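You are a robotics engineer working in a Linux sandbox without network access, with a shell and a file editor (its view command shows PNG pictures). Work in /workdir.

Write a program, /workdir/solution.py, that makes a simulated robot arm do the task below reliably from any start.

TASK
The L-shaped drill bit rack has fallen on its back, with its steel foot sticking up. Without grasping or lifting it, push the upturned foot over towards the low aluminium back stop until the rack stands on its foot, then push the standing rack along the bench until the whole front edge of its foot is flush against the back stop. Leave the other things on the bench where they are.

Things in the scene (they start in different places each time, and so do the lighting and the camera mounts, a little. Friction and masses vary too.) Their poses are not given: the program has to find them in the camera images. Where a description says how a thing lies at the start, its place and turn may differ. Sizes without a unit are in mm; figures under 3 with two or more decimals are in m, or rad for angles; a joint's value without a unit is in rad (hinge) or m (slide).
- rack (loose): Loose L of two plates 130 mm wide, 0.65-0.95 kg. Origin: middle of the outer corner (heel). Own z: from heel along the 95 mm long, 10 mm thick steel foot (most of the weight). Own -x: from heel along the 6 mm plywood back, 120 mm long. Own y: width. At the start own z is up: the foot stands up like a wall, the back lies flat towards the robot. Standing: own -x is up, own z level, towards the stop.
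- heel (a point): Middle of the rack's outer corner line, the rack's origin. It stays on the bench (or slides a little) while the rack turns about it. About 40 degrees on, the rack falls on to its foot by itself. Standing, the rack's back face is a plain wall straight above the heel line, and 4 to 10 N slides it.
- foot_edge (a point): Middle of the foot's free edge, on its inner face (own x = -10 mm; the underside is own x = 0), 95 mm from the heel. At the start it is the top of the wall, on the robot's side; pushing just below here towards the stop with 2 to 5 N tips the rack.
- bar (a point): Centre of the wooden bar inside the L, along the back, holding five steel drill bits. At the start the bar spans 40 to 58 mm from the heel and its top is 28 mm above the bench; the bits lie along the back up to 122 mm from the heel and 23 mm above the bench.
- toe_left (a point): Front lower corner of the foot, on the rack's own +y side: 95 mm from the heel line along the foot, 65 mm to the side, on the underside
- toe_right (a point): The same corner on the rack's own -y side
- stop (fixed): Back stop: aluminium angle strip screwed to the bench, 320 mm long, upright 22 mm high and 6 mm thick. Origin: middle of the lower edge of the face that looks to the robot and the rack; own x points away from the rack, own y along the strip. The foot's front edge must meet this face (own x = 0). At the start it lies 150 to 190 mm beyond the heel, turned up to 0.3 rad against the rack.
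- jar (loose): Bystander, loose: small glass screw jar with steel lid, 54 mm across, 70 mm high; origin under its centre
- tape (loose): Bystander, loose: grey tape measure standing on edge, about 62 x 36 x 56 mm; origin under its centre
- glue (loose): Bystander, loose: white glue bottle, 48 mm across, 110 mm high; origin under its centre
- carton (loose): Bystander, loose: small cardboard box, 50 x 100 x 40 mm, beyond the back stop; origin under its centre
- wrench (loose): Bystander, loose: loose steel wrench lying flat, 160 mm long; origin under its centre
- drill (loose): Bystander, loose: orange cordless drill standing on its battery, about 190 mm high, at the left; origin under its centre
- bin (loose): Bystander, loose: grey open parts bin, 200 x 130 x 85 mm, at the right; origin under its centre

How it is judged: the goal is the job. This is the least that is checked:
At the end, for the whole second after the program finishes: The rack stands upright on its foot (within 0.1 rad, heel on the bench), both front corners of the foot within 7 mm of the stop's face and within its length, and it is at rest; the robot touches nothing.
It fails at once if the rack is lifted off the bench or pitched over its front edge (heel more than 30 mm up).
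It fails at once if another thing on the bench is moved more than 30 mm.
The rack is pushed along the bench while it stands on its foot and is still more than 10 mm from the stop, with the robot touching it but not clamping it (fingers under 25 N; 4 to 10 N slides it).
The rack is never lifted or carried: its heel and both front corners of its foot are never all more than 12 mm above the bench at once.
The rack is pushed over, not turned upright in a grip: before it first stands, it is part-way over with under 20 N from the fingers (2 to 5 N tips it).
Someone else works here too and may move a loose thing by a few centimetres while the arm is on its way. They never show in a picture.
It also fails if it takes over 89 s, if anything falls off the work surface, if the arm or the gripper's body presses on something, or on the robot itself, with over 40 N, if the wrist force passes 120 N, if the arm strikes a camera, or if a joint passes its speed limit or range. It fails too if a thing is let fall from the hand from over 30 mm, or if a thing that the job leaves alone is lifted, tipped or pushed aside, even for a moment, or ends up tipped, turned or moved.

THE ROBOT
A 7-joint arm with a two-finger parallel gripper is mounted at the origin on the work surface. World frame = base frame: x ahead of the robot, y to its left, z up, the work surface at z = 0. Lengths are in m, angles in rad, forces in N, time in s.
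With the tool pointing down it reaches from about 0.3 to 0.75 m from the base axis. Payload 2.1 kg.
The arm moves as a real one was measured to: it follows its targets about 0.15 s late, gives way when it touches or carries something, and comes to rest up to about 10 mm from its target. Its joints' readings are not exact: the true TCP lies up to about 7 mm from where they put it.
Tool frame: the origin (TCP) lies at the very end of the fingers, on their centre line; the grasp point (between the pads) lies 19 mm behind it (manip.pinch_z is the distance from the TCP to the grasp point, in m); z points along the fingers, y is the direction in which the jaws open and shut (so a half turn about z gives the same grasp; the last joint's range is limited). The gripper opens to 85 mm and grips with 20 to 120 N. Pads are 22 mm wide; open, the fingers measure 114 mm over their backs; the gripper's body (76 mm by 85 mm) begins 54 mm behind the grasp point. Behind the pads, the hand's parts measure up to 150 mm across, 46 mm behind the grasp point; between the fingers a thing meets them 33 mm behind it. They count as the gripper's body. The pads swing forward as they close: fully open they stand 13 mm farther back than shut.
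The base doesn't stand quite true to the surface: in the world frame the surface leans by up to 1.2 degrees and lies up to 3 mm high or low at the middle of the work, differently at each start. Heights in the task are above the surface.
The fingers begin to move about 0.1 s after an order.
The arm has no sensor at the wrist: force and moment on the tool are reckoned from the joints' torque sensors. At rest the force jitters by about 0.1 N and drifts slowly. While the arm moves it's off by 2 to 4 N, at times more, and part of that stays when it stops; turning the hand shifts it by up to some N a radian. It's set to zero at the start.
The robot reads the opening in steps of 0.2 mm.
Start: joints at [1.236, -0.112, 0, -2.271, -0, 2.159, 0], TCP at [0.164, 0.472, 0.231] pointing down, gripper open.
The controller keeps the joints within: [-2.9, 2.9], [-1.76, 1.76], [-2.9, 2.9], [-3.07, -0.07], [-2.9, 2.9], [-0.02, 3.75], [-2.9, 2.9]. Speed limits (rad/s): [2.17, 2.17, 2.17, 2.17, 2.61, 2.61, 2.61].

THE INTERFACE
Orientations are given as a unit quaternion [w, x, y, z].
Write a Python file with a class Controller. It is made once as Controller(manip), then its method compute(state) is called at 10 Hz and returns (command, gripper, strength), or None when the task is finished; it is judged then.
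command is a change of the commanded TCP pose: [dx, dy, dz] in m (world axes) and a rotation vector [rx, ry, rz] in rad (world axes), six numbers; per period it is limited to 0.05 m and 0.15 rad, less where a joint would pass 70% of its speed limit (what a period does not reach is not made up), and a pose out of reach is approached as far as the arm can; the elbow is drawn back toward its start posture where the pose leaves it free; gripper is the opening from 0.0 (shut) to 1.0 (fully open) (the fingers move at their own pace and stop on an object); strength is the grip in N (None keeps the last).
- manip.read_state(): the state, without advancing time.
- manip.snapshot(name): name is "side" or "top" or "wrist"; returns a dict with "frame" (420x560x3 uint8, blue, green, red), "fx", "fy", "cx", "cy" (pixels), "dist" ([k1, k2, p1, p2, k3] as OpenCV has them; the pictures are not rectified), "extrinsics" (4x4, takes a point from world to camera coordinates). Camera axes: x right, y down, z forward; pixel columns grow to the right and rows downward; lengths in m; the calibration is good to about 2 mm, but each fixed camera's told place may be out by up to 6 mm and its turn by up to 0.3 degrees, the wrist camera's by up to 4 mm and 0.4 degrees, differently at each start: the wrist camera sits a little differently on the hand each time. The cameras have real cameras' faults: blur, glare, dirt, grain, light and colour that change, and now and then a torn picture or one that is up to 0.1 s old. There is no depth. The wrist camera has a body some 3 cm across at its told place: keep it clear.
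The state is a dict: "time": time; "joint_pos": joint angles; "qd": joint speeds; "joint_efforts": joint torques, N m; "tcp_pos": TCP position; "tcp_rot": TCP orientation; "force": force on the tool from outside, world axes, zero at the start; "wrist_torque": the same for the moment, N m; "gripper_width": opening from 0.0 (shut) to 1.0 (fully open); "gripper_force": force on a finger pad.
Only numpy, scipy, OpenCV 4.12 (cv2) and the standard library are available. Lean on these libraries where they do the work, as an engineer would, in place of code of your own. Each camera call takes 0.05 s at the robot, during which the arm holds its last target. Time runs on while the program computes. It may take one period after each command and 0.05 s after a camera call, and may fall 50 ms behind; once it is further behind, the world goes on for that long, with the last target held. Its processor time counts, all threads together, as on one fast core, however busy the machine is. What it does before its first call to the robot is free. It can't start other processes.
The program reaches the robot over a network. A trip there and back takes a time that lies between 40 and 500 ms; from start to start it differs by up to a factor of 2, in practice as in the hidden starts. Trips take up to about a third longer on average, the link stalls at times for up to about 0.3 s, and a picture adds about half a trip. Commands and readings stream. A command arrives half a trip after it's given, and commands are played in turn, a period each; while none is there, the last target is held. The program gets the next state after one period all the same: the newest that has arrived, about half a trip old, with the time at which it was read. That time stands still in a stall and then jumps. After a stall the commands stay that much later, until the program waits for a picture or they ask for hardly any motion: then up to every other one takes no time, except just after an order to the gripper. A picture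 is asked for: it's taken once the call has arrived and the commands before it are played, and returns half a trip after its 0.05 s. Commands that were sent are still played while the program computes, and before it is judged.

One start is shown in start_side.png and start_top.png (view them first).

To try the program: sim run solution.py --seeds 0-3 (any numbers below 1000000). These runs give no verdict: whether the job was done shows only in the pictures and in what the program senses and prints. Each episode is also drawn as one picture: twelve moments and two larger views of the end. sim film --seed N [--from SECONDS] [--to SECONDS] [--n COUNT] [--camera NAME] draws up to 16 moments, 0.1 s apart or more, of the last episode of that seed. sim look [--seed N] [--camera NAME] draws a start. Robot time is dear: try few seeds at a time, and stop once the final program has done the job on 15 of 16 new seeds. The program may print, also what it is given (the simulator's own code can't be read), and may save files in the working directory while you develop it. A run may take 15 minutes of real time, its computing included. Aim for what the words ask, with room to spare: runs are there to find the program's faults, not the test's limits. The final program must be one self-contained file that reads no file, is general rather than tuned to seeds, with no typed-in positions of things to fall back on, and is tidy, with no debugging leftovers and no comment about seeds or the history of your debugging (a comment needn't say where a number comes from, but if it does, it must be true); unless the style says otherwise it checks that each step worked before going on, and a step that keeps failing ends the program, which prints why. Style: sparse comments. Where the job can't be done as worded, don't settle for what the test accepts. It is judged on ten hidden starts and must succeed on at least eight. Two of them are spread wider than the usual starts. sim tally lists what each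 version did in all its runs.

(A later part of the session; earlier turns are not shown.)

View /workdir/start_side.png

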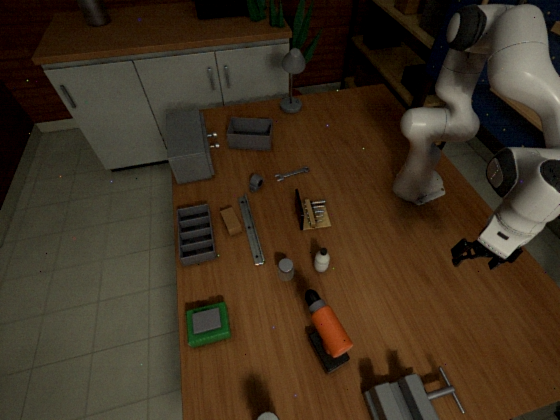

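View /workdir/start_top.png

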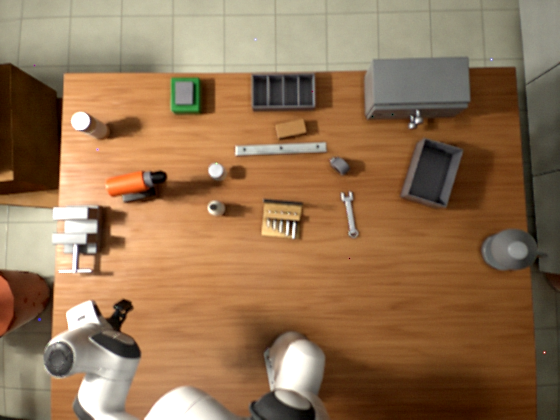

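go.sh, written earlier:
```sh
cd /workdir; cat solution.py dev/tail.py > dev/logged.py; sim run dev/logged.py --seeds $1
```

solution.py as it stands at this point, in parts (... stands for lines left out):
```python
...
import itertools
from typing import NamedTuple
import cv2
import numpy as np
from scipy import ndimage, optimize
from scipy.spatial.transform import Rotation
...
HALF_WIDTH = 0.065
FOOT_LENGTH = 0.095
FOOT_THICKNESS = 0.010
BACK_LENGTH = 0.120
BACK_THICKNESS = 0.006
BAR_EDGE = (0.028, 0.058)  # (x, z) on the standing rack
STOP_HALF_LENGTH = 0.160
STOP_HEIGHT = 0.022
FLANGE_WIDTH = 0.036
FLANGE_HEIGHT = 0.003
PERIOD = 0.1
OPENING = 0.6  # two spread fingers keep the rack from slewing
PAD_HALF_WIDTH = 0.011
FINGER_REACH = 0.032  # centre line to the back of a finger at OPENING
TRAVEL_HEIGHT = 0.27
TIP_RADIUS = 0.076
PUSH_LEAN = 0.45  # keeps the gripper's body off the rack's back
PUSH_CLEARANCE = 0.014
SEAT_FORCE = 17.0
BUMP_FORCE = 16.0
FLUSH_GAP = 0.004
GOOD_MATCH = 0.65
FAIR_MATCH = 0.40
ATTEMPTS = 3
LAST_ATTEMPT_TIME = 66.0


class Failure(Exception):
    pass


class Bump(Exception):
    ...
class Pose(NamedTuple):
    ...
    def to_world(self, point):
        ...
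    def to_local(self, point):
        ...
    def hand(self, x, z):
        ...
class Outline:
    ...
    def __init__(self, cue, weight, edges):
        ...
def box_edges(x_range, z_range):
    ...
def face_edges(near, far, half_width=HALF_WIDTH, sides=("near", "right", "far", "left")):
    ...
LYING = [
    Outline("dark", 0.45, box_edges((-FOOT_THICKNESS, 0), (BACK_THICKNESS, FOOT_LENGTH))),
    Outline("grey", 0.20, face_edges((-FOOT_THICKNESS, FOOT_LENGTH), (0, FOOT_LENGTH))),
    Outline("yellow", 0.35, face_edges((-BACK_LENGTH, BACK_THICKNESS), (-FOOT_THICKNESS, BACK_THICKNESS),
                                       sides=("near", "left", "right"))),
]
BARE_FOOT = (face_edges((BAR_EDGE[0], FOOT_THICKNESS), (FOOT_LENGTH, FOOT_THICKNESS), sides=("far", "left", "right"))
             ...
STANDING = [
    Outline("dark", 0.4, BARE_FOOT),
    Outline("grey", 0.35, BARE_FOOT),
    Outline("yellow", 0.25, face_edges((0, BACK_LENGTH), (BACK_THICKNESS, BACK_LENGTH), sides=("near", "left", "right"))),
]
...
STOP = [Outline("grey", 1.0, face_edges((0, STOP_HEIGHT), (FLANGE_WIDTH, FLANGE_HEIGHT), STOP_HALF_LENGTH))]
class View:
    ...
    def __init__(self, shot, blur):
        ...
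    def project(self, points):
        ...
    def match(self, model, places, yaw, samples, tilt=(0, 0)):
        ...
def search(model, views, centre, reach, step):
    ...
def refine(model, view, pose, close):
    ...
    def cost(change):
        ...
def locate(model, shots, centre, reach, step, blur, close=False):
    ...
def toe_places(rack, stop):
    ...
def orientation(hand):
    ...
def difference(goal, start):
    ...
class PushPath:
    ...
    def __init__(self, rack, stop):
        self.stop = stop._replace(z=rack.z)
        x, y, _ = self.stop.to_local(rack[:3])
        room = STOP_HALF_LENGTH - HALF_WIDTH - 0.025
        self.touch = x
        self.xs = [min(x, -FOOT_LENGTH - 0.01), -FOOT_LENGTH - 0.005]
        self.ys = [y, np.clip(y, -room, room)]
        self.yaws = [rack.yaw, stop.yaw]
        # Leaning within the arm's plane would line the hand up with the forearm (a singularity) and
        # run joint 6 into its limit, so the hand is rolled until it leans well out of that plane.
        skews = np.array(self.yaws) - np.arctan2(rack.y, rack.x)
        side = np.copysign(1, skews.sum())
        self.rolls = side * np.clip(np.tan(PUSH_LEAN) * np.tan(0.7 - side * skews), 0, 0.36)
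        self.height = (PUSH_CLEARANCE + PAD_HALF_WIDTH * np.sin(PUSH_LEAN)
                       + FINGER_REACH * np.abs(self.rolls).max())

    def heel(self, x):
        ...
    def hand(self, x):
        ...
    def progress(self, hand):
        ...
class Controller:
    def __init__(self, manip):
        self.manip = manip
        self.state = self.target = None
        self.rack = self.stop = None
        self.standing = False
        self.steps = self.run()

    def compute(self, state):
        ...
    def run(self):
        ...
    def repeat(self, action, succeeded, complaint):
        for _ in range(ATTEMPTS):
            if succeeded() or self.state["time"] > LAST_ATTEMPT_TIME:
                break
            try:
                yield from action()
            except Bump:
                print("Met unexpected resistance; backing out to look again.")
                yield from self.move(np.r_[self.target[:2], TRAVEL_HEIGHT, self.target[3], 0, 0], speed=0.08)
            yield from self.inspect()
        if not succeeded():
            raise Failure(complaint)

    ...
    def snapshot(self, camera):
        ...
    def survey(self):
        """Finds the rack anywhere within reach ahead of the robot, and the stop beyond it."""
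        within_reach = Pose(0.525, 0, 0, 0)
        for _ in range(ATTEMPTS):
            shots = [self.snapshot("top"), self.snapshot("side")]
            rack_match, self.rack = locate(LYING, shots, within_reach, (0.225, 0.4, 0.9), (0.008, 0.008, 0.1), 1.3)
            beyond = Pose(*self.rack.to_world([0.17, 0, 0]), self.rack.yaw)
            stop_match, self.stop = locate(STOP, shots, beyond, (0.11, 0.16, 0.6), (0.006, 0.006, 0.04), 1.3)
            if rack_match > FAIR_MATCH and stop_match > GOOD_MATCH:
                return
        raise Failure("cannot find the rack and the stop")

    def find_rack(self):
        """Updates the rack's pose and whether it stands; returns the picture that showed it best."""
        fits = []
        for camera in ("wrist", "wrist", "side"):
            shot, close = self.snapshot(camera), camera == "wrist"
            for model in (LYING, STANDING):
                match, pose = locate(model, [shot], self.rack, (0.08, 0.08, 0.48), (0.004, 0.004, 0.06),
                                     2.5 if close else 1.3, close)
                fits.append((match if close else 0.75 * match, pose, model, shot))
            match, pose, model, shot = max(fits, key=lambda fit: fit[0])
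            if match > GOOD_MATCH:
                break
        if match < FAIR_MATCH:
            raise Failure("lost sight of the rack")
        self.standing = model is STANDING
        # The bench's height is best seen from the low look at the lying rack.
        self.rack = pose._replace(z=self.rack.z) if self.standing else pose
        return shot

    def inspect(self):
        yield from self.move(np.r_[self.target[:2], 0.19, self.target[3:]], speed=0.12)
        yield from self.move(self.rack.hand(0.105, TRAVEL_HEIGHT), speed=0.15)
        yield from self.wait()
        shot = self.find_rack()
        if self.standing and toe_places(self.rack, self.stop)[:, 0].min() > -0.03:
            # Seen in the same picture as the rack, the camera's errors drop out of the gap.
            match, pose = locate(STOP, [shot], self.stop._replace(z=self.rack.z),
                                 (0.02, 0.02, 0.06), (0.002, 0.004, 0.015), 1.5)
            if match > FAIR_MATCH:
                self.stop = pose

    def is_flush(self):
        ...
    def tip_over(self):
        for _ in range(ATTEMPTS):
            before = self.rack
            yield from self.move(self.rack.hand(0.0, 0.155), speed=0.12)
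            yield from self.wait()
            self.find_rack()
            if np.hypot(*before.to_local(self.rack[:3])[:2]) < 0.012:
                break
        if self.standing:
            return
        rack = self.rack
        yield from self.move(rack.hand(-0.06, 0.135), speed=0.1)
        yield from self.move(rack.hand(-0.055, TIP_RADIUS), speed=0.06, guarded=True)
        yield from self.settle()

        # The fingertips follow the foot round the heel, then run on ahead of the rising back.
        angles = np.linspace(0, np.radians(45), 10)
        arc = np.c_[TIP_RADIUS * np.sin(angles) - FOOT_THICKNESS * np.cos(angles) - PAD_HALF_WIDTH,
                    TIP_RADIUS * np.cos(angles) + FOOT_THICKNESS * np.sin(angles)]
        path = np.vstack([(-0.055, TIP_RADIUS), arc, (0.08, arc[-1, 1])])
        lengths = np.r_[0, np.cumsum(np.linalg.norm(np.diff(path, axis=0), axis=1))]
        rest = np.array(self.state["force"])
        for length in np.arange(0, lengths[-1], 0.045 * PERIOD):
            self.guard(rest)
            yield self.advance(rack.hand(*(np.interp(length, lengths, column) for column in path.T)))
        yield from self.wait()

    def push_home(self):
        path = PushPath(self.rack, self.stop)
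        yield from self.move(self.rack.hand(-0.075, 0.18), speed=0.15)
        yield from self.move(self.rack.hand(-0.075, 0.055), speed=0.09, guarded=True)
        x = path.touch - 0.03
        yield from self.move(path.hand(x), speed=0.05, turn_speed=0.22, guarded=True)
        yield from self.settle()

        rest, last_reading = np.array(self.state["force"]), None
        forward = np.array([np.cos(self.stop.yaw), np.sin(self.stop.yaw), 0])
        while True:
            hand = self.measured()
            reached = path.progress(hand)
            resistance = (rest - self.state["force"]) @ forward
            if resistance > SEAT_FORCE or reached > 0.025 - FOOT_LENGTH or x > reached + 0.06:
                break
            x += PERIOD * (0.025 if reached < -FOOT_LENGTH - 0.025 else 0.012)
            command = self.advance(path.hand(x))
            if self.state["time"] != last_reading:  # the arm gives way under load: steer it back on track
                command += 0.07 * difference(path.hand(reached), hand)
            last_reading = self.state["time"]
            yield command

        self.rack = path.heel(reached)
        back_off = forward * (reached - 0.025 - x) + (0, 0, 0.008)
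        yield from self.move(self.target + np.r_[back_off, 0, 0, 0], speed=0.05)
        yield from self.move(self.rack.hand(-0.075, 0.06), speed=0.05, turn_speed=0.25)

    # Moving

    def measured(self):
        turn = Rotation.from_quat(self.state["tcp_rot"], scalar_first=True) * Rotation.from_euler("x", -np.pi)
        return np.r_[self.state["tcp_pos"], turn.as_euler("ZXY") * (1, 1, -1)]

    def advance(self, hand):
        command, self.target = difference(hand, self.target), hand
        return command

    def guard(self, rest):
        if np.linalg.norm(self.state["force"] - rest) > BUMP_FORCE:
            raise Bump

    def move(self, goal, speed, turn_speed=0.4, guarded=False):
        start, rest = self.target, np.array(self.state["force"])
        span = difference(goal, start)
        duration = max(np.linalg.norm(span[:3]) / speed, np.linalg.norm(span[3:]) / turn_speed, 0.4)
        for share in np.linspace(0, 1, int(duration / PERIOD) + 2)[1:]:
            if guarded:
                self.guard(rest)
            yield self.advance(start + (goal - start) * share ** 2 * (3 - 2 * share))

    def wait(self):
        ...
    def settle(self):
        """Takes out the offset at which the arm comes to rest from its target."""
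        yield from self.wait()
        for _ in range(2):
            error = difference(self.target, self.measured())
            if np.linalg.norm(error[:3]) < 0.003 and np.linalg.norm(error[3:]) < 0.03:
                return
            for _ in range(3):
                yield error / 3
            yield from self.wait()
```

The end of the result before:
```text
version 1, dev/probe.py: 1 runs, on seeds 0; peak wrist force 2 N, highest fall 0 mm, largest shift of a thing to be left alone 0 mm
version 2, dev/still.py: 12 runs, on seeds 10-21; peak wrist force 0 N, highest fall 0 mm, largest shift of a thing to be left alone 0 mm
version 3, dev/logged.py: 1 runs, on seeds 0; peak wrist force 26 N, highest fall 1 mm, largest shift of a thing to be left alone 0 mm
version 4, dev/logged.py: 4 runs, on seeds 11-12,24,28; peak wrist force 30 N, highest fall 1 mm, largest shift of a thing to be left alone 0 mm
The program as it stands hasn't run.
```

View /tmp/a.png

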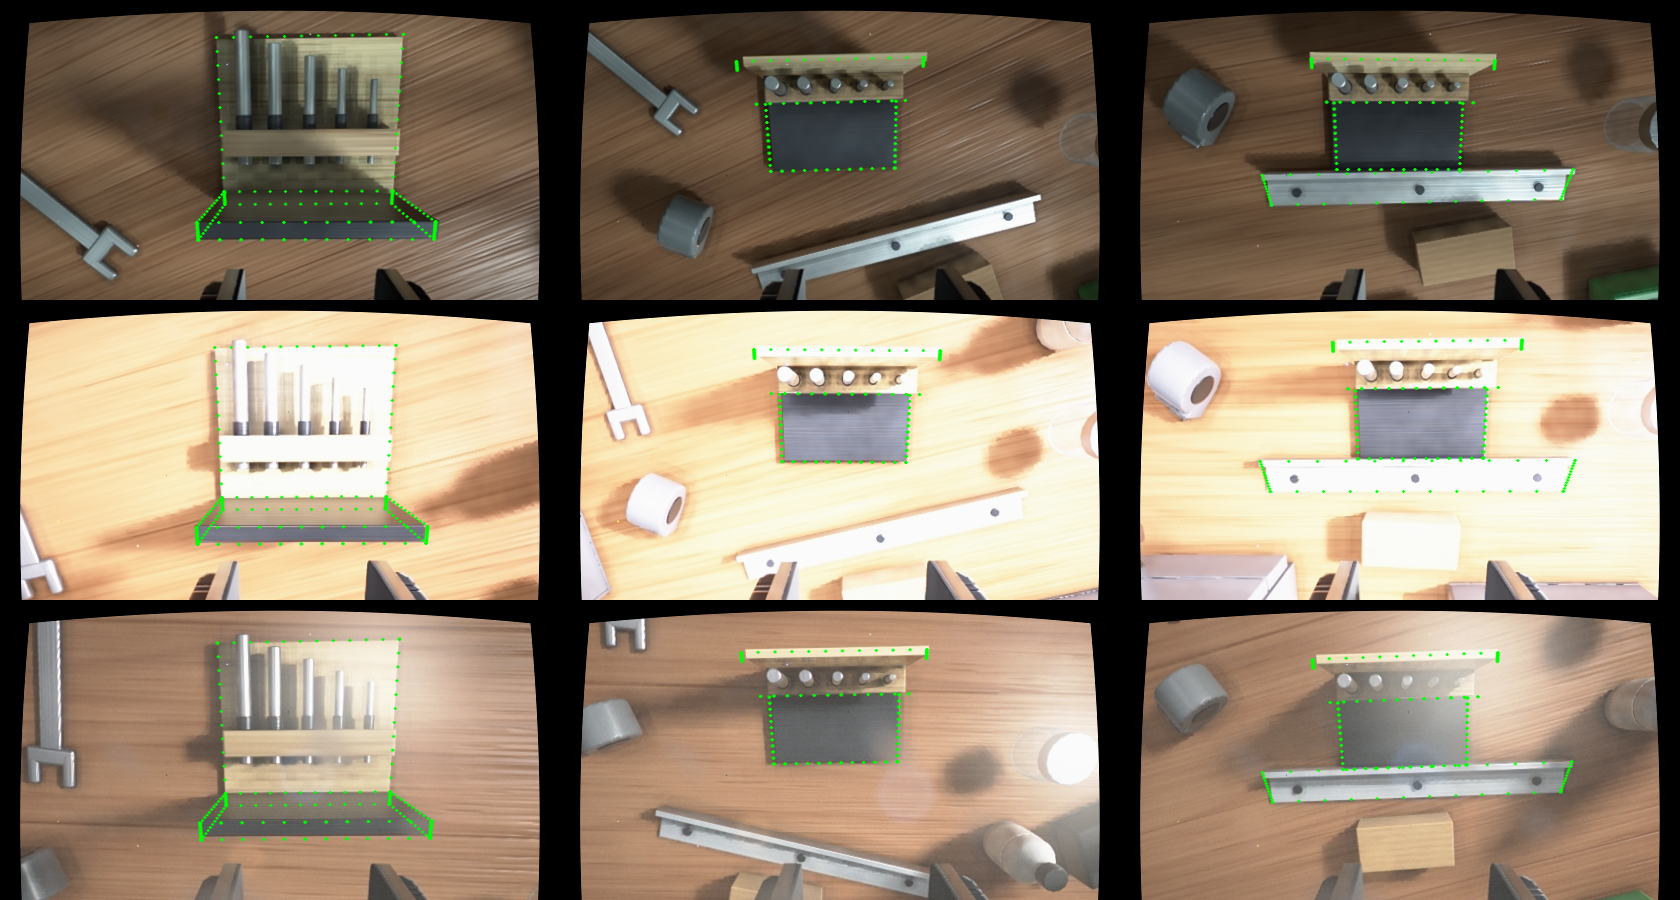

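```bash
cd /workdir; python3 - <<'E'
s=open('solution.py').read()
def rep(a,b):
    global s
    assert s.count(a)==1,a
    s=s.replace(a,b)
rep('''SEAT_FORCE = 17.0
''','''SEAT_FORCE = 15.0
PUSH_FORCE_LIMIT = 24.0
ROCK_ANGLE = 0.10
''')
rep("FLUSH_GAP = 0.004","FLUSH_GAP = 0.0035")
rep("LAST_ATTEMPT_TIME = 66.0","LAST_ATTEMPT_TIME = 62.0")
rep("self.state = self.target = None","self.state = self.target = self.free_force = None")
rep('''        for _ in range(ATTEMPTS):
            if succeeded() or self.state["time"] > LAST_ATTEMPT_TIME:
                break
''','''        for attempt in itertools.count():
            if succeeded():
                return
            if attempt == ATTEMPTS or self.state["time"] > LAST_ATTEMPT_TIME:
                raise Failure(complaint)
''')
rep('''        if not succeeded():
            raise Failure(complaint)
''','')
rep("(0.02, 0.02, 0.06), (0.002, 0.004, 0.015)","(0.026, 0.036, 0.06), (0.002, 0.004, 0.015)")
rep('''        rest = np.array(self.state["force"])
        for length in np.arange(0, lengths[-1], 0.045 * PERIOD):
            self.guard(rest)
''','''        for length in np.arange(0, lengths[-1], 0.045 * PERIOD):
            self.guard()
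''')
a=s.index("    def push_home");b=s.index("    # Moving")
s=s[:a]+'''    def push_home(self):
        path = PushPath(self.rack, self.stop)
        yield from self.move(self.rack.hand(-0.075, 0.18), speed=0.15)
        yield from self.move(self.rack.hand(-0.075, 0.055), speed=0.09, guarded=True)
        yield from self.move(path.hand(path.start), speed=0.05, turn_speed=0.22, guarded=True)
        yield from self.settle()
        yield from self.slide(path)

        # Friction can wedge the rack slightly askew; pressing with each finger in turn squares it.
        pressed = self.target - np.r_[0.004 * path.forward, 0, 0, 0]
        for angle in (ROCK_ANGLE, -ROCK_ANGLE, 0):
            yield from self.move(pressed + (0, 0, 0, angle, 0, 0), speed=0.02, turn_speed=0.15)

        reached = path.progress(self.measured())
        self.rack = path.heel(reached)
        back_off = path.forward * (reached - 0.025 - path.progress(self.target)) + (0, 0, 0.008)
        yield from self.move(self.target + np.r_[back_off, 0, 0, 0], speed=0.05)
        yield from self.move(self.rack.hand(-0.075, 0.06), speed=0.05, turn_speed=0.25)

    def slide(self, path):
        """Pushes along the path until the rack goes no farther."""
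        x, track = path.start, {}
        while True:
            hand, fresh = self.measured(), self.state["time"] not in track
            reached = track[self.state["time"]] = path.progress(hand)
            stalled = np.ptp(list(track.values())[-4:]) < 0.0015
            resistance = (self.free_force - self.state["force"]) @ path.forward
            if resistance > (SEAT_FORCE if stalled else PUSH_FORCE_LIMIT):
                return
            if reached > 0.025 - FOOT_LENGTH or x > reached + 0.06:
                return
            x += PERIOD * (0.025 if reached < -FOOT_LENGTH - 0.03 else 0.012)
            command = self.advance(path.hand(x))
            if fresh:  # the arm gives way under load: steer it back on track
                command += 0.07 * difference(path.hand(reached), hand)
            yield command

'''+s[b:]
rep('''        self.touch = x
''','''        self.start = x - 0.03
        self.forward = np.array([np.cos(stop.yaw), np.sin(stop.yaw), 0])
''')
rep('''    def guard(self, rest):
        if np.linalg.norm(self.state["force"] - rest) > BUMP_FORCE:''','''    def guard(self):
        if np.linalg.norm(self.state["force"] - self.free_force) > BUMP_FORCE:''')
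rep('''        start, rest = self.target, np.array(self.state["force"])
''','''        start = self.target
''')
rep('''                self.guard(rest)
''','''                self.guard()
''')
rep('''        self.standing = model is STANDING
''','''        self.free_force = np.array(self.state["force"])
        self.standing = model is STANDING
''')
rep('''        for _ in range(2):
            error = difference(self.target, self.measured())
            if np.linalg.norm(error[:3]) < 0.003 and np.linalg.norm(error[3:]) < 0.03:
                return
            for _ in range(3):
                yield error / 3
            yield from self.wait()
''','''        for _ in range(2):
            self.guard()
            error = difference(self.target, self.measured())
            if np.linalg.norm(error[:3]) < 0.003 and np.linalg.norm(error[3:]) < 0.03:
                break
            for _ in range(3):
                yield error / 3
            yield from self.wait()
        self.guard()
        self.free_force = np.array(self.state["force"])
''')
rep('''"""Takes out the offset at which the arm comes to rest from its target."""''','''"""Takes out the offset at which the arm comes to rest from its target, and zeroes the force."""''')
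open('solution.py','w').write(s)
E
sh dev/go.sh 11,18,22,31 | grep -v "^    t="
```

```text
seed 11: ran (43.8 s, 2.57 s of it while the program computed)
  peaks (forces smoothed over 0.04 s; joint_speed as a share of its limit): {'wrist_N': 26.28, 'joint_speed': 0.4}
  printed:
        LYING ['top', 'side'] 0.70 [ 0.498  0.178  0.    -0.441]
        STOP ['top', 'side'] 0.95 [ 0.665  0.105  0.    -0.234]
        LYING ['wrist'] 0.80 [ 0.501  0.166 -0.006 -0.46 ]
        STAND ['wrist'] 0.30 [ 0.425  0.2   -0.009 -0.448]
        LYING ['wrist'] 0.81 [ 0.498  0.169 -0.008 -0.447]
        STAND ['wrist'] 0.35 [ 0.438  0.204 -0.01  -0.438]
        LYING ['wrist'] 0.40 [ 0.539  0.156 -0.015 -0.45 ]
        STAND ['wrist'] 0.80 [ 0.501  0.16  -0.004 -0.436]
    Gaps from the foot's corners to the stop: 66.9 and 92.9 mm.
        LYING ['wrist'] 0.33 [ 0.622  0.137 -0.01  -0.231]
        STAND ['wrist'] 0.75 [ 0.587  0.141 -0.007 -0.226]
        STOP ['wrist'] 0.72 [ 0.674  0.087 -0.008 -0.238]
    Gaps from the foot's corners to the stop: 3.4 and 1.8 mm.
    Done: the rack stands flush against the stop.
    /workdir/data/run_1799214529292.pkl
seed 18: ran (43.8 s, 2.5 s of it while the program computed)
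  peaks (forces smoothed over 0.04 s; joint_speed as a share of its limit): {'wrist_N': 19.38, 'joint_speed': 0.45}
  printed:
        LYING ['top', 'side'] 0.84 [ 0.503  0.136  0.    -0.178]
        STOP ['top', 'side'] 0.96 [ 0.651  0.102  0.    -0.209]
        LYING ['wrist'] 0.75 [ 0.514  0.122 -0.005 -0.155]
        STAND ['wrist'] 0.37 [ 0.434  0.116  0.001 -0.146]
        LYING ['wrist'] 0.70 [ 0.512  0.124 -0.    -0.152]
        STAND ['wrist'] 0.35 [ 0.441  0.114  0.005 -0.153]
        LYING ['wrist'] 0.30 [ 0.555  0.118  0.001 -0.147]
        STAND ['wrist'] 0.81 [ 0.517  0.116  0.009 -0.149]
    Gaps from the foot's corners to the stop: 43.6 and 35.7 mm.
        LYING ['wrist'] 0.31 [ 0.585  0.08   0.003 -0.245]
        STAND ['wrist'] 0.71 [ 0.57   0.103  0.008 -0.213]
        STOP ['wrist'] 0.77 [ 0.662  0.081 -0.    -0.206]
    Gaps from the foot's corners to the stop: -0.5 and 0.5 mm.
    Done: the rack stands flush against the stop.
    /workdir/data/run_1799214531638.pkl
seed 22: ran (44.31 s, 2.74 s of it while the program computed)
  peaks (forces smoothed over 0.04 s; joint_speed as a share of its limit): {'wrist_N': 22.91, 'joint_speed': 0.45}
  printed:
        LYING ['top', 'side'] 0.73 [ 0.496 -0.101  0.     0.274]
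        STOP ['top', 'side'] 0.97 [ 0.668 -0.127  0.     0.074]
        LYING ['wrist'] 0.81 [ 0.505 -0.109  0.002  0.295]
        STAND ['wrist'] 0.25 [ 0.464 -0.129 -0.003  0.288]
        LYING ['wrist'] 0.86 [ 0.504 -0.105 -0.     0.301]
        STAND ['wrist'] 0.29 [ 0.458 -0.12   0.001  0.292]
        LYING ['wrist'] 0.32 [ 0.543 -0.09  -0.006  0.303]
        STAND ['wrist'] 0.78 [ 0.51  -0.112  0.002  0.295]
    Gaps from the foot's corners to the stop: 77.5 and 49.1 mm.
        LYING ['wrist'] 0.32 [ 0.62  -0.095 -0.005  0.099]
        STAND ['wrist'] 0.83 [ 0.582 -0.107  0.     0.085]
        STOP ['wrist'] 0.71 [ 0.68  -0.137 -0.     0.086]
    Gaps from the foot's corners to the stop: 0.5 and 0.7 mm.
    Done: the rack stands flush against the stop.
    /workdir/data/run_1799214531599.pkl
seed 31: ran (44.56 s, 2.67 s of it while the program computed)
  peaks (forces smoothed over 0.04 s; joint_speed as a share of its limit): {'wrist_N': 30.23, 'joint_speed': 0.5}
  printed:
        LYING ['top', 'side'] 0.85 [ 0.465 -0.152  0.    -0.216]
        STOP ['top', 'side'] 0.96 [ 0.628 -0.114  0.    -0.017]
        LYING ['wrist'] 0.87 [ 0.472 -0.153 -0.001 -0.204]
        STAND ['wrist'] 0.33 [ 0.441 -0.13   0.001 -0.187]
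        LYING ['wrist'] 0.85 [ 0.472 -0.149 -0.002 -0.195]
        STAND ['wrist'] 0.35 [ 0.397 -0.153  0.006 -0.211]
        LYING ['wrist'] 0.37 [ 0.513 -0.155 -0.007 -0.191]
        STAND ['wrist'] 0.81 [ 0.474 -0.157  0.002 -0.197]
    Gaps from the foot's corners to the stop: 48.1 and 71.4 mm.
        LYING ['wrist'] 0.36 [ 0.577 -0.15  -0.005 -0.009]
        STAND ['wrist'] 0.81 [ 0.54  -0.161  0.005 -0.014]
        STOP ['wrist'] 0.66 [ 0.634 -0.121 -0.002 -0.01 ]
    Gaps from the foot's corners to the stop: -1.2 and -0.7 mm.
    Done: the rack stands flush against the stop.
    /workdir/data/run_1799214531597.pkl
seed 11 drawn, picture: /workdir/pics/film_22_11.png
seed 18 drawn, picture: /workdir/pics/film_22_18.png
seed 22 drawn, picture: /workdir/pics/film_22_22.png
seed 31 drawn, picture: /workdir/pics/film_22_31.png
4 run
```

```bash
cd /workdir; python3 dev/rev.py data/run_1799214529292.pkl 2 | awk '$1>30.5 && $1<39' | cut -c1-150; python3 dev/rev.py data/run_1799214531597.pkl 3 | awk '$1>26 && $1<39'
cat > dev/ends.py <<'E'
import sys,cv2,numpy as np
f=[]
for fn in sys.argv[1:]:
    im=cv2.imread(fn)[695:935,90:530];im=cv2.resize(im,None,fx=2 if len(sys.argv)<6 else 1.35,fy=2 if len(sys.argv)<6 else 1.35,interpolation=cv2.INTER_CUBIC)
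    cv2.putText(im,fn.split('_')[-1][:-4],(5,25),0,.8,(255,255,255),2);f.append(im)
n=2 if len(f)<5 else 3
while len(f)%n:f.append(f[0]*0)
cv2.imwrite('/tmp/e.png',np.vstack([np.hstack(f[i:i+n]) for i in range(0,len(f),n)]))
E
python3 dev/ends.py pics/film_22_*.png
```

View /tmp/e.png

```text
30.6 push_home/slide      [ 0.55   0.148  0.013 -0.273 -0.072  0.454] [-11   2  -1 -37   3   4] [-6.3  3.4  1. ] 2.4 [ 0.6   0.44 -0.35 -2.31 -1.13  2
30.8 push_home/slide      [ 0.552  0.147  0.013 -0.266 -0.076  0.454] [-12   1  -1 -32   0   4] [-6.8  3.3  0.3] 2.2 [ 0.6   0.44 -0.35 -2.3  -1.12  2
31.0 push_home/slide      [ 0.554  0.146  0.013 -0.26  -0.08   0.453] [-12   1  -1 -26  -4   3] [-6.3  2.2  0.8] 2.3 [ 0.6   0.44 -0.35 -2.3  -1.11  2
31.2 push_home/slide      [ 0.557  0.145  0.013 -0.254 -0.084  0.453] [-11   1  -1 -20  -8   3] [-7.7  2.8  0.3] 2.2 [ 0.6   0.45 -0.35 -2.29 -1.1   2
31.4 push_home/slide      [ 0.559  0.145  0.013 -0.253 -0.085  0.452] [-12   1  -1 -19  -9   2] [-8.   3.1  0.1] 2.3 [ 0.6   0.45 -0.35 -2.29 -1.09  2
31.6 push_home/slide      [ 0.561  0.144  0.013 -0.252 -0.086  0.451] [-12   1  -1 -18 -10   1] [-7.5  2.5 -0.5] 2.3 [ 0.6   0.45 -0.35 -2.28 -1.08  2
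31.8 push_home/slide      [ 0.562  0.144  0.013 -0.252 -0.087  0.449] [-13   1  -1 -18 -11  -1] [-11.3   2.5   2. ] 4.6 [ 0.59  0.45 -0.35 -2.28 -1.06
32.0 push_home/slide      [ 0.563  0.144  0.013 -0.251 -0.087  0.447] [-15   2  -1 -17 -11  -3] [-13.8   2.4   3.7] 5.9 [ 0.59  0.45 -0.35 -2.28 -1.05
32.2 push_home/slide      [ 0.563  0.144  0.013 -0.25  -0.088  0.444] [-17   2  -1 -16 -12  -6] [-16.2   2.2   4.8] 7.0 [ 0.59  0.45 -0.35 -2.28 -1.04
32.4 push_home/slide      [ 0.563  0.143  0.013 -0.249 -0.088  0.441] [-20   3  -1 -15 -13  -9] [-18.6   1.9   6.7] 8.0 [ 0.59  0.45 -0.35 -2.28 -1.02
32.6 push_home/move       [ 0.563  0.143  0.013 -0.248 -0.088  0.437] [-19   2  -1 -34 -12 -13] [-21.8   1.9   9.4] 9.4 [ 0.59  0.45 -0.35 -2.29 -1.01
32.8 push_home/move       [ 0.563  0.143  0.013 -0.248 -0.086  0.434] [-17   2  -1 -74 -10 -16] [-24.2   1.9  11.9] 10.7 [ 0.59  0.45 -0.35 -2.29 -0.9
33.0 push_home/move       [ 0.563  0.143  0.013 -0.244 -0.083  0.432] [ -16    2   -1 -104   -7  -18] [-24.3   2.9  12.7] 10.8 [ 0.59  0.45 -0.36 -2.2
33.2 push_home/move       [ 0.564  0.141  0.013 -0.221 -0.082  0.43 ] [-15  -1   0 -84  -6 -20] [-19.5   2.4   6.1] 7.9 [ 0.6   0.46 -0.37 -2.29 -0.98
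33.4 push_home/move       [ 0.564  0.141  0.013 -0.195 -0.077  0.429] [-15  -1   0 -37  -1 -21] [-19.1   1.6   6.5] 8.1 [ 0.6   0.46 -0.38 -2.3  -0.98
33.6 push_home/move       [ 0.563  0.141  0.013 -0.173 -0.076  0.429] [-16  -1   0  19   0 -21] [-17.7   2.2   5.9] 7.9 [ 0.61  0.46 -0.4  -2.31 -0.98
33.8 push_home/move       [ 0.563  0.141  0.013 -0.172 -0.078  0.43 ] [-16  -1   0  63  -2 -20] [-18.5   1.3   5.9] 7.8 [ 0.63  0.46 -0.41 -2.31 -0.98
34.0 push_home/move       [ 0.564  0.141  0.013 -0.19  -0.073  0.431] [-15  -1   0  85   3 -19] [-17.8   0.    7.5] 7.6 [ 0.64  0.46 -0.43 -2.31 -0.95
34.2 push_home/move       [ 0.564  0.141  0.013 -0.214 -0.065  0.431] [-14   0   0  96  11 -19] [-18.5  -1.9   8.7] 7.4 [ 0.66  0.47 -0.44 -2.31 -0.92
34.4 push_home/move       [ 0.564  0.142  0.013 -0.239 -0.065  0.43 ] [-14   0  -1  92  11 -20] [-19.8  -1.4   7.6] 7.7 [ 0.68  0.47 -0.45 -2.31 -0.88
34.6 push_home/move       [ 0.563  0.142  0.013 -0.27  -0.066  0.428] [-15   0   0  59  10 -22] [-16.6  -0.6   6.6] 6.8 [ 0.7   0.47 -0.45 -2.31 -0.84
34.8 push_home/move       [ 0.563  0.142  0.013 -0.296 -0.068  0.426] [-16   1   0  -1   8 -24] [-16.1   0.1   5.3] 6.6 [ 0.71  0.47 -0.46 -2.31 -0.81
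35.0 push_home/move       [ 0.562  0.143  0.013 -0.309 -0.068  0.425] [-16   1   0 -55   8 -25] [-17.    0.3   6.7] 6.9 [ 0.72  0.47 -0.46 -2.31 -0.79
35.2 push_home/move       [ 0.562  0.143  0.013 -0.309 -0.07   0.426] [-16   1   0 -75   6 -24] [-17.8   1.2   7.8] 7.5 [ 0.72  0.47 -0.47 -2.31 -0.79
35.4 push_home/move       [ 0.563  0.142  0.013 -0.29  -0.079  0.426] [-11  -1  -1 -56  -3 -24] [-15.6   2.1   6. ] 6.6 [ 0.73  0.47 -0.47 -2.31 -0.79
35.6 push_home/move       [ 0.564  0.141  0.014 -0.258 -0.084  0.425] [  2  -4  -3 -24  -8 -25] [-17.5   3.    6.3] 7.2 [ 0.73  0.47 -0.48 -2.31 -0.79
35.8 push_home/move       [ 0.564  0.141  0.014 -0.243 -0.084  0.427] [ 15  -7  -6  -9  -8 -23] [-14.1   1.9   4.2] 5.5 [ 0.73  0.48 -0.49 -2.31 -0.79
36.0 push_home/move       [ 0.564  0.141  0.014 -0.236 -0.088  0.433] [ 23  -9  -7  -2 -12 -17] [-5.8  0.4 -0.1] 1.5 [ 0.76  0.48 -0.51 -2.32 -0.79  3
36.2 push_home/move       [ 0.561  0.147  0.016 -0.22  -0.088  0.444] [ 22  -5  -6  14 -12  -2] [-1.3  0.8 -1.2] 0.0 [ 0.82  0.48 -0.56 -2.33 -0.79  3
36.4 push_home/move       [ 0.552  0.151  0.015 -0.216 -0.091  0.446] [ 15  -1  -9  18 -20  26] [-2.8  2.2 -0.5] 0.0 [ 0.88  0.48 -0.6  -2.36 -0.79  3
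36.6 push_home/move       [ 0.546  0.151  0.015 -0.215 -0.094  0.449] [ 14  -1 -11  19 -31  76] [-2.5  1.6 -0.8] 0.0 [ 0.92  0.48 -0.64 -2.37 -0.79  3
36.8 push_home/move       [ 0.547  0.151  0.016 -0.23  -0.087  0.45 ] [ 20  -3 -15   4 -34 138] [-1.9  0.7 -1.1] 0.0 [ 0.93  0.48 -0.64 -2.37 -0.76  3
37.0 push_home/move       [ 0.546  0.155  0.017 -0.231 -0.068  0.431] [ 25   0 -19   3 -27 188] [-2.8  1.6 -1.4] 0.0 [ 0.88  0.47 -0.6  -2.38 -0.71  3
37.2 push_home/move       [ 0.544  0.155  0.019 -0.235 -0.055  0.383] [ 29  -1 -21  -1 -26 211] [-2.7  1.6 -1.3] 0.0 [ 0.77  0.43 -0.48 -2.38 -0.61  3
37.4 push_home/move       [ 0.539  0.156  0.025 -0.239 -0.043  0.323] [ 30  -2 -20  -5 -25 217] [-1.   1.7  0.2] 0.0 [ 0.64  0.38 -0.34 -2.38 -0.5   2
37.6 push_home/move       [ 0.531  0.157  0.031 -0.241 -0.029  0.25 ] [ 26  -2 -17  -6 -20 198] [-2.   2.   0.6] 0.0 [ 0.52  0.34 -0.21 -2.38 -0.35  2
37.8 push_home/move       [ 0.523  0.158  0.037 -0.241 -0.017  0.181] [ 22  -2 -14  -7 -15 167] [-1.6  1.3  0. ] 0.0 [ 0.43  0.31 -0.12 -2.37 -0.23  2
38.0 push_home/move       [ 0.518  0.159  0.041 -0.241 -0.009  0.119] [ 18  -1 -11  -7  -9 119] [-2.   0.1  0.2] 0.0 [ 0.37  0.3  -0.06 -2.35 -0.13  2
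38.2 inspect/move         [ 0.514  0.16   0.044 -0.241 -0.002  0.073] [ 14  -1 -18  -6  -2  73] [-1.2  1.7  1.1] 0.0 [ 0.34  0.3  -0.03 -2.33 -0.07  2
38.4 inspect/move         [ 0.511  0.161  0.046 -0.24   0.003  0.037] [ 11   0 -42  -6   3  37] [-1.6  1.4  0.4] 0.0 [ 0.31  0.3  -0.01 -2.31 -0.03  2
38.6 inspect/move         [ 0.51   0.162  0.047 -0.239  0.004  0.028] [ 10   1 -74  -5   4  28] [-1.9  0.6 -0.2] 0.0 [ 0.31  0.29 -0.   -2.3  -0.02  2
38.8 inspect/move         [ 0.513  0.163  0.063 -0.239  0.004  0.029] [ 13   2 -91  -5   4  29] [-0.7  1.6 -0.1] 0.0 [ 0.31  0.26  0.   -2.3  -0.02  2
26.1 push_home/move       [ 0.428 -0.152  0.029 -0.195  0.272  0.399] [ -6   2   2   2 -43 -51] [-0.8 -3.5  0.6] 0.0 [-0.54  0.17  0.2  -2.61  1.57  2.86 -1.62]
26.4 push_home/settle/wai [ 0.432 -0.153  0.027 -0.193  0.3    0.439] [ -2   2   0   4 -14 -11] [-2.2 -3.   0.5] 0.0 [-0.55  0.18  0.18 -2.6   1.67  2.82 -1.73]
26.7 push_home/settle/wai [ 0.434 -0.155  0.027 -0.192  0.311  0.454] [-1  0  0  5 -4  4] [-2.6 -2.4  0.3] 0.0 [-0.55  0.18  0.17 -2.59  1.69  2.81 -1.76]
27.0 push_home/slide      [ 0.434 -0.155  0.027 -0.191  0.313  0.455] [-3  0  0  5 -1  5] [-2.1 -2.9 -0.1] 0.0 [-0.54  0.18  0.15 -2.59  1.7   2.8  -1.76]
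27.3 push_home/slide      [ 0.434 -0.155  0.027 -0.191  0.312  0.455] [-10   0   0   6  -2   5] [-1.9 -2.7 -0.3] 0.0 [-0.52  0.18  0.14 -2.59  1.7   2.8  -1.76]
27.6 push_home/slide      [ 0.439 -0.155  0.029 -0.183  0.311  0.462] [-12   0   2  13  -4  12] [-3.1 -3.4 -0.1] 0.0 [-0.5   0.19  0.12 -2.58  1.7   2.8  -1.76]
27.9 push_home/slide      [ 0.447 -0.154  0.029 -0.175  0.309  0.468] [-12   0   2  22  -5  18] [-1.4 -3.6 -0.5] 0.0 [-0.48  0.2   0.11 -2.56  1.7   2.8  -1.76]
28.2 push_home/slide      [ 0.456 -0.154  0.029 -0.175  0.312  0.471] [-11   1   2  13   3  21] [-2.3 -1.8 -0.4] 0.0 [-0.47  0.21  0.1  -2.54  1.7   2.8  -1.75]
28.5 push_home/slide      [ 0.461 -0.154  0.028 -0.184  0.317  0.47 ] [-13   2   1 -21  24  20] [-7.9 -2.1  3.7] 2.9 [-0.45  0.22  0.1  -2.53  1.7   2.8  -1.73]
28.8 push_home/slide      [ 0.464 -0.154  0.029 -0.176  0.315  0.466] [-17   2   1 -38  37  16] [-8.5 -2.5  1.4] 3.0 [-0.44  0.23  0.09 -2.52  1.67  2.8  -1.71]
29.1 push_home/slide      [ 0.473 -0.154  0.029 -0.155  0.308  0.465] [-16   2   1 -42  46  15] [-7.5 -4.5  2. ] 3.0 [-0.43  0.24  0.08 -2.5   1.63  2.8  -1.69]
29.4 push_home/slide      [ 0.481 -0.155  0.028 -0.132  0.293  0.461] [-16   2   1 -45  47  11] [-8.  -4.1  1.7] 3.0 [-0.41  0.26  0.08 -2.48  1.59  2.81 -1.67]
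29.7 push_home/slide      [ 0.488 -0.155  0.028 -0.109  0.276  0.457] [-16   2   1 -47  46   7] [-8.3 -4.   1.9] 3.1 [-0.4   0.27  0.08 -2.46  1.56  2.82 -1.65]
30.0 push_home/slide      [ 0.495 -0.156  0.028 -0.085  0.259  0.455] [-14   2   1 -40  39   5] [-7.1 -4.6  1.8] 3.1 [-0.39  0.28  0.08 -2.44  1.52  2.83 -1.63]
30.3 push_home/slide      [ 0.502 -0.156  0.028 -0.063  0.243  0.453] [-11   1   0 -30  31   3] [-7.5 -2.3  2.7] 3.2 [-0.39  0.3   0.08 -2.42  1.49  2.84 -1.62]
30.6 push_home/slide      [ 0.505 -0.157  0.027 -0.049  0.233  0.451] [-11   1   0 -28  28   1] [-8.  -4.3  2.3] 3.3 [-0.38  0.3   0.08 -2.41  1.46  2.84 -1.61]
30.9 push_home/slide      [ 0.509 -0.157  0.027 -0.037  0.225  0.45 ] [-11   1   0 -20  22   0] [-8.5 -2.4  2.2] 3.2 [-0.38  0.31  0.08 -2.4   1.45  2.85 -1.61]
31.2 push_home/slide      [ 0.512 -0.158  0.027 -0.027  0.217  0.449] [-11   0   0 -10  14  -1] [-8.6 -2.9  1.6] 3.3 [-0.38  0.32  0.08 -2.39  1.43  2.85 -1.6 ]
31.5 push_home/slide      [ 0.515 -0.158  0.027 -0.026  0.214  0.449] [-12   0   0  -9  11  -1] [-8.8 -2.8  2.8] 3.4 [-0.38  0.32  0.08 -2.39  1.42  2.85 -1.59]
31.8 push_home/slide      [ 0.518 -0.157  0.027 -0.027  0.212  0.448] [-12   1   0 -10   9  -2] [-8.2 -2.5  3.8] 3.5 [-0.38  0.33  0.09 -2.38  1.41  2.86 -1.58]
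32.1 push_home/slide      [ 0.522 -0.157  0.027 -0.027  0.21   0.447] [-12   1   0 -10   7  -3] [-7.6 -2.6  3.1] 3.5 [-0.38  0.33  0.09 -2.37  1.4   2.86 -1.57]
32.4 push_home/slide      [ 0.525 -0.157  0.027 -0.026  0.207  0.447] [-13   1   0  -9   4  -3] [-7.6 -4.1  2.4] 3.3 [-0.38  0.34  0.09 -2.36  1.39  2.87 -1.55]
32.7 push_home/slide      [ 0.527 -0.157  0.027 -0.024  0.203  0.444] [-14   1   0  -7   0  -6] [-13.3  -3.5   5. ] 5.4 [-0.38  0.34  0.1  -2.36  1.38  2.87 -1.54]
33.0 push_home/slide      [ 0.527 -0.157  0.027 -0.022  0.201  0.441] [-18   1   0  -5  -2  -9] [-15.1  -4.3   5.6] 5.9 [-0.38  0.34  0.1  -2.36  1.36  2.88 -1.53]
33.3 push_home/move       [ 0.528 -0.158  0.027 -0.018  0.199  0.44 ] [-19   0   0  -7  -4 -10] [-18.   -4.4   6.4] 7.4 [-0.39  0.34  0.11 -2.36  1.35  2.88 -1.52]
33.6 push_home/move       [ 0.528 -0.159  0.027 -0.014  0.197  0.439] [-16   0   0 -57  -6 -11] [-19.8  -3.4   7.5] 8.6 [-0.4   0.34  0.12 -2.36  1.34  2.88 -1.52]
33.9 push_home/move       [ 0.529 -0.16   0.027 -0.003  0.193  0.438] [-14  -2   0 -86 -10 -12] [-17.8  -3.4   5.4] 8.1 [-0.41  0.35  0.12 -2.35  1.32  2.88 -1.52]
34.2 push_home/move       [ 0.529 -0.16   0.027  0.027  0.18   0.434] [-15  -2  -1 -32 -22 -16] [-19.8   1.3  10.8] 9.6 [-0.42  0.35  0.13 -2.35  1.28  2.88 -1.52]
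34.5 push_home/move       [ 0.528 -0.161  0.026  0.049  0.18   0.432] [-15  -2  -1  45 -23 -18] [-20.5   1.9  13.1] 10.1 [-0.44  0.35  0.14 -2.35  1.25  2.87 -1.52]
34.8 push_home/move       [ 0.528 -0.16   0.027  0.04   0.187  0.432] [-15  -2  -1  98 -16 -18] [-17.4  -1.3  11.1] 8.6 [-0.45  0.35  0.15 -2.35  1.25  2.87 -1.51]
35.1 push_home/move       [ 0.529 -0.16   0.027  0.003  0.191  0.432] [-14  -2   0 109 -11 -18] [-17.7  -3.1   7.1] 7.9 [-0.46  0.35  0.17 -2.36  1.28  2.89 -1.49]
35.4 push_home/move       [ 0.528 -0.159  0.027 -0.042  0.189  0.434] [-15  -1  -1  70 -14 -16] [-23.8  -2.1  15.8] 11.0 [-0.46  0.35  0.19 -2.36  1.33  2.92 -1.49]
35.7 push_home/move       [ 0.527 -0.159  0.027 -0.081  0.187  0.435] [-16  -1  -1 -25 -16 -15] [-25.   -2.5  18.3] 12.0 [-0.46  0.35  0.2  -2.36  1.37  2.95 -1.49]
36.0 push_home/move       [ 0.527 -0.159  0.027 -0.087  0.187  0.435] [-16  -1  -1 -70 -16 -15] [-24.9  -2.5  17.4] 12.0 [-0.46  0.35  0.2  -2.36  1.38  2.96 -1.49]
36.3 push_home/move       [ 0.528 -0.16   0.027 -0.063  0.176  0.434] [ -5  -2  -2 -46 -26 -16] [-22.8  -0.8  16.4] 11.3 [-0.46  0.35  0.2  -2.36  1.35  2.96 -1.49]
36.6 push_home/move       [ 0.528 -0.16   0.027 -0.039  0.177  0.434] [ 15  -2  -6 -22 -26 -16] [-16.6  -1.9  11. ] 7.8 [-0.47  0.35  0.2  -2.36  1.32  2.94 -1.49]
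36.9 push_home/move       [ 0.528 -0.161  0.027 -0.036  0.178  0.435] [ 25  -3  -8 -19 -24 -15] [-1.  -1.8  0.6] 0.6 [-0.48  0.35  0.2  -2.36  1.32  2.94 -1.5 ]
37.2 push_home/move       [ 0.516 -0.165  0.022 -0.044  0.179  0.43 ] [ 17  -8 -15 -27 -11   7] [-1.1 -1.7 -1.7] 0.0 [-0.49  0.35  0.21 -2.38  1.36  2.94 -1.54]
37.5 push_home/move       [ 0.509 -0.165  0.025 -0.043  0.175  0.431] [ 15  -8 -15 -26  16  78] [-0.9 -2.4 -0.1] 0.0 [-0.5   0.33  0.21 -2.4   1.37  2.94 -1.56]
37.8 push_home/move       [ 0.509 -0.165  0.028 -0.03   0.166  0.42 ] [ 24  -8 -17 -13  50 162] [-0.6 -2.6 -1.6] 0.0 [-0.49  0.32  0.21 -2.41  1.3   2.94 -1.5 ]
38.1 push_home/move       [ 0.506 -0.164  0.033 -0.021  0.133  0.353] [ 29  -7 -17  -4  62 194] [-1.  -2.1 -0.2] 0.0 [-0.43  0.29  0.15 -2.44  1.02  2.94 -1.24]
38.4 push_home/move       [ 0.499 -0.162  0.038 -0.016  0.092  0.265] [ 30  -6 -16   1  60 194] [-1.  -1.9 -0.8] 0.0 [-0.32  0.26  0.03 -2.46  0.68  2.9  -0.92]
38.7 push_home/move       [ 0.488 -0.16   0.043 -0.015  0.051  0.164] [ 25  -3 -14   2  45 151] [ 0.  -2.4 -0.8] 0.0 [-0.22  0.23 -0.09 -2.47  0.37  2.82 -0.63]
```

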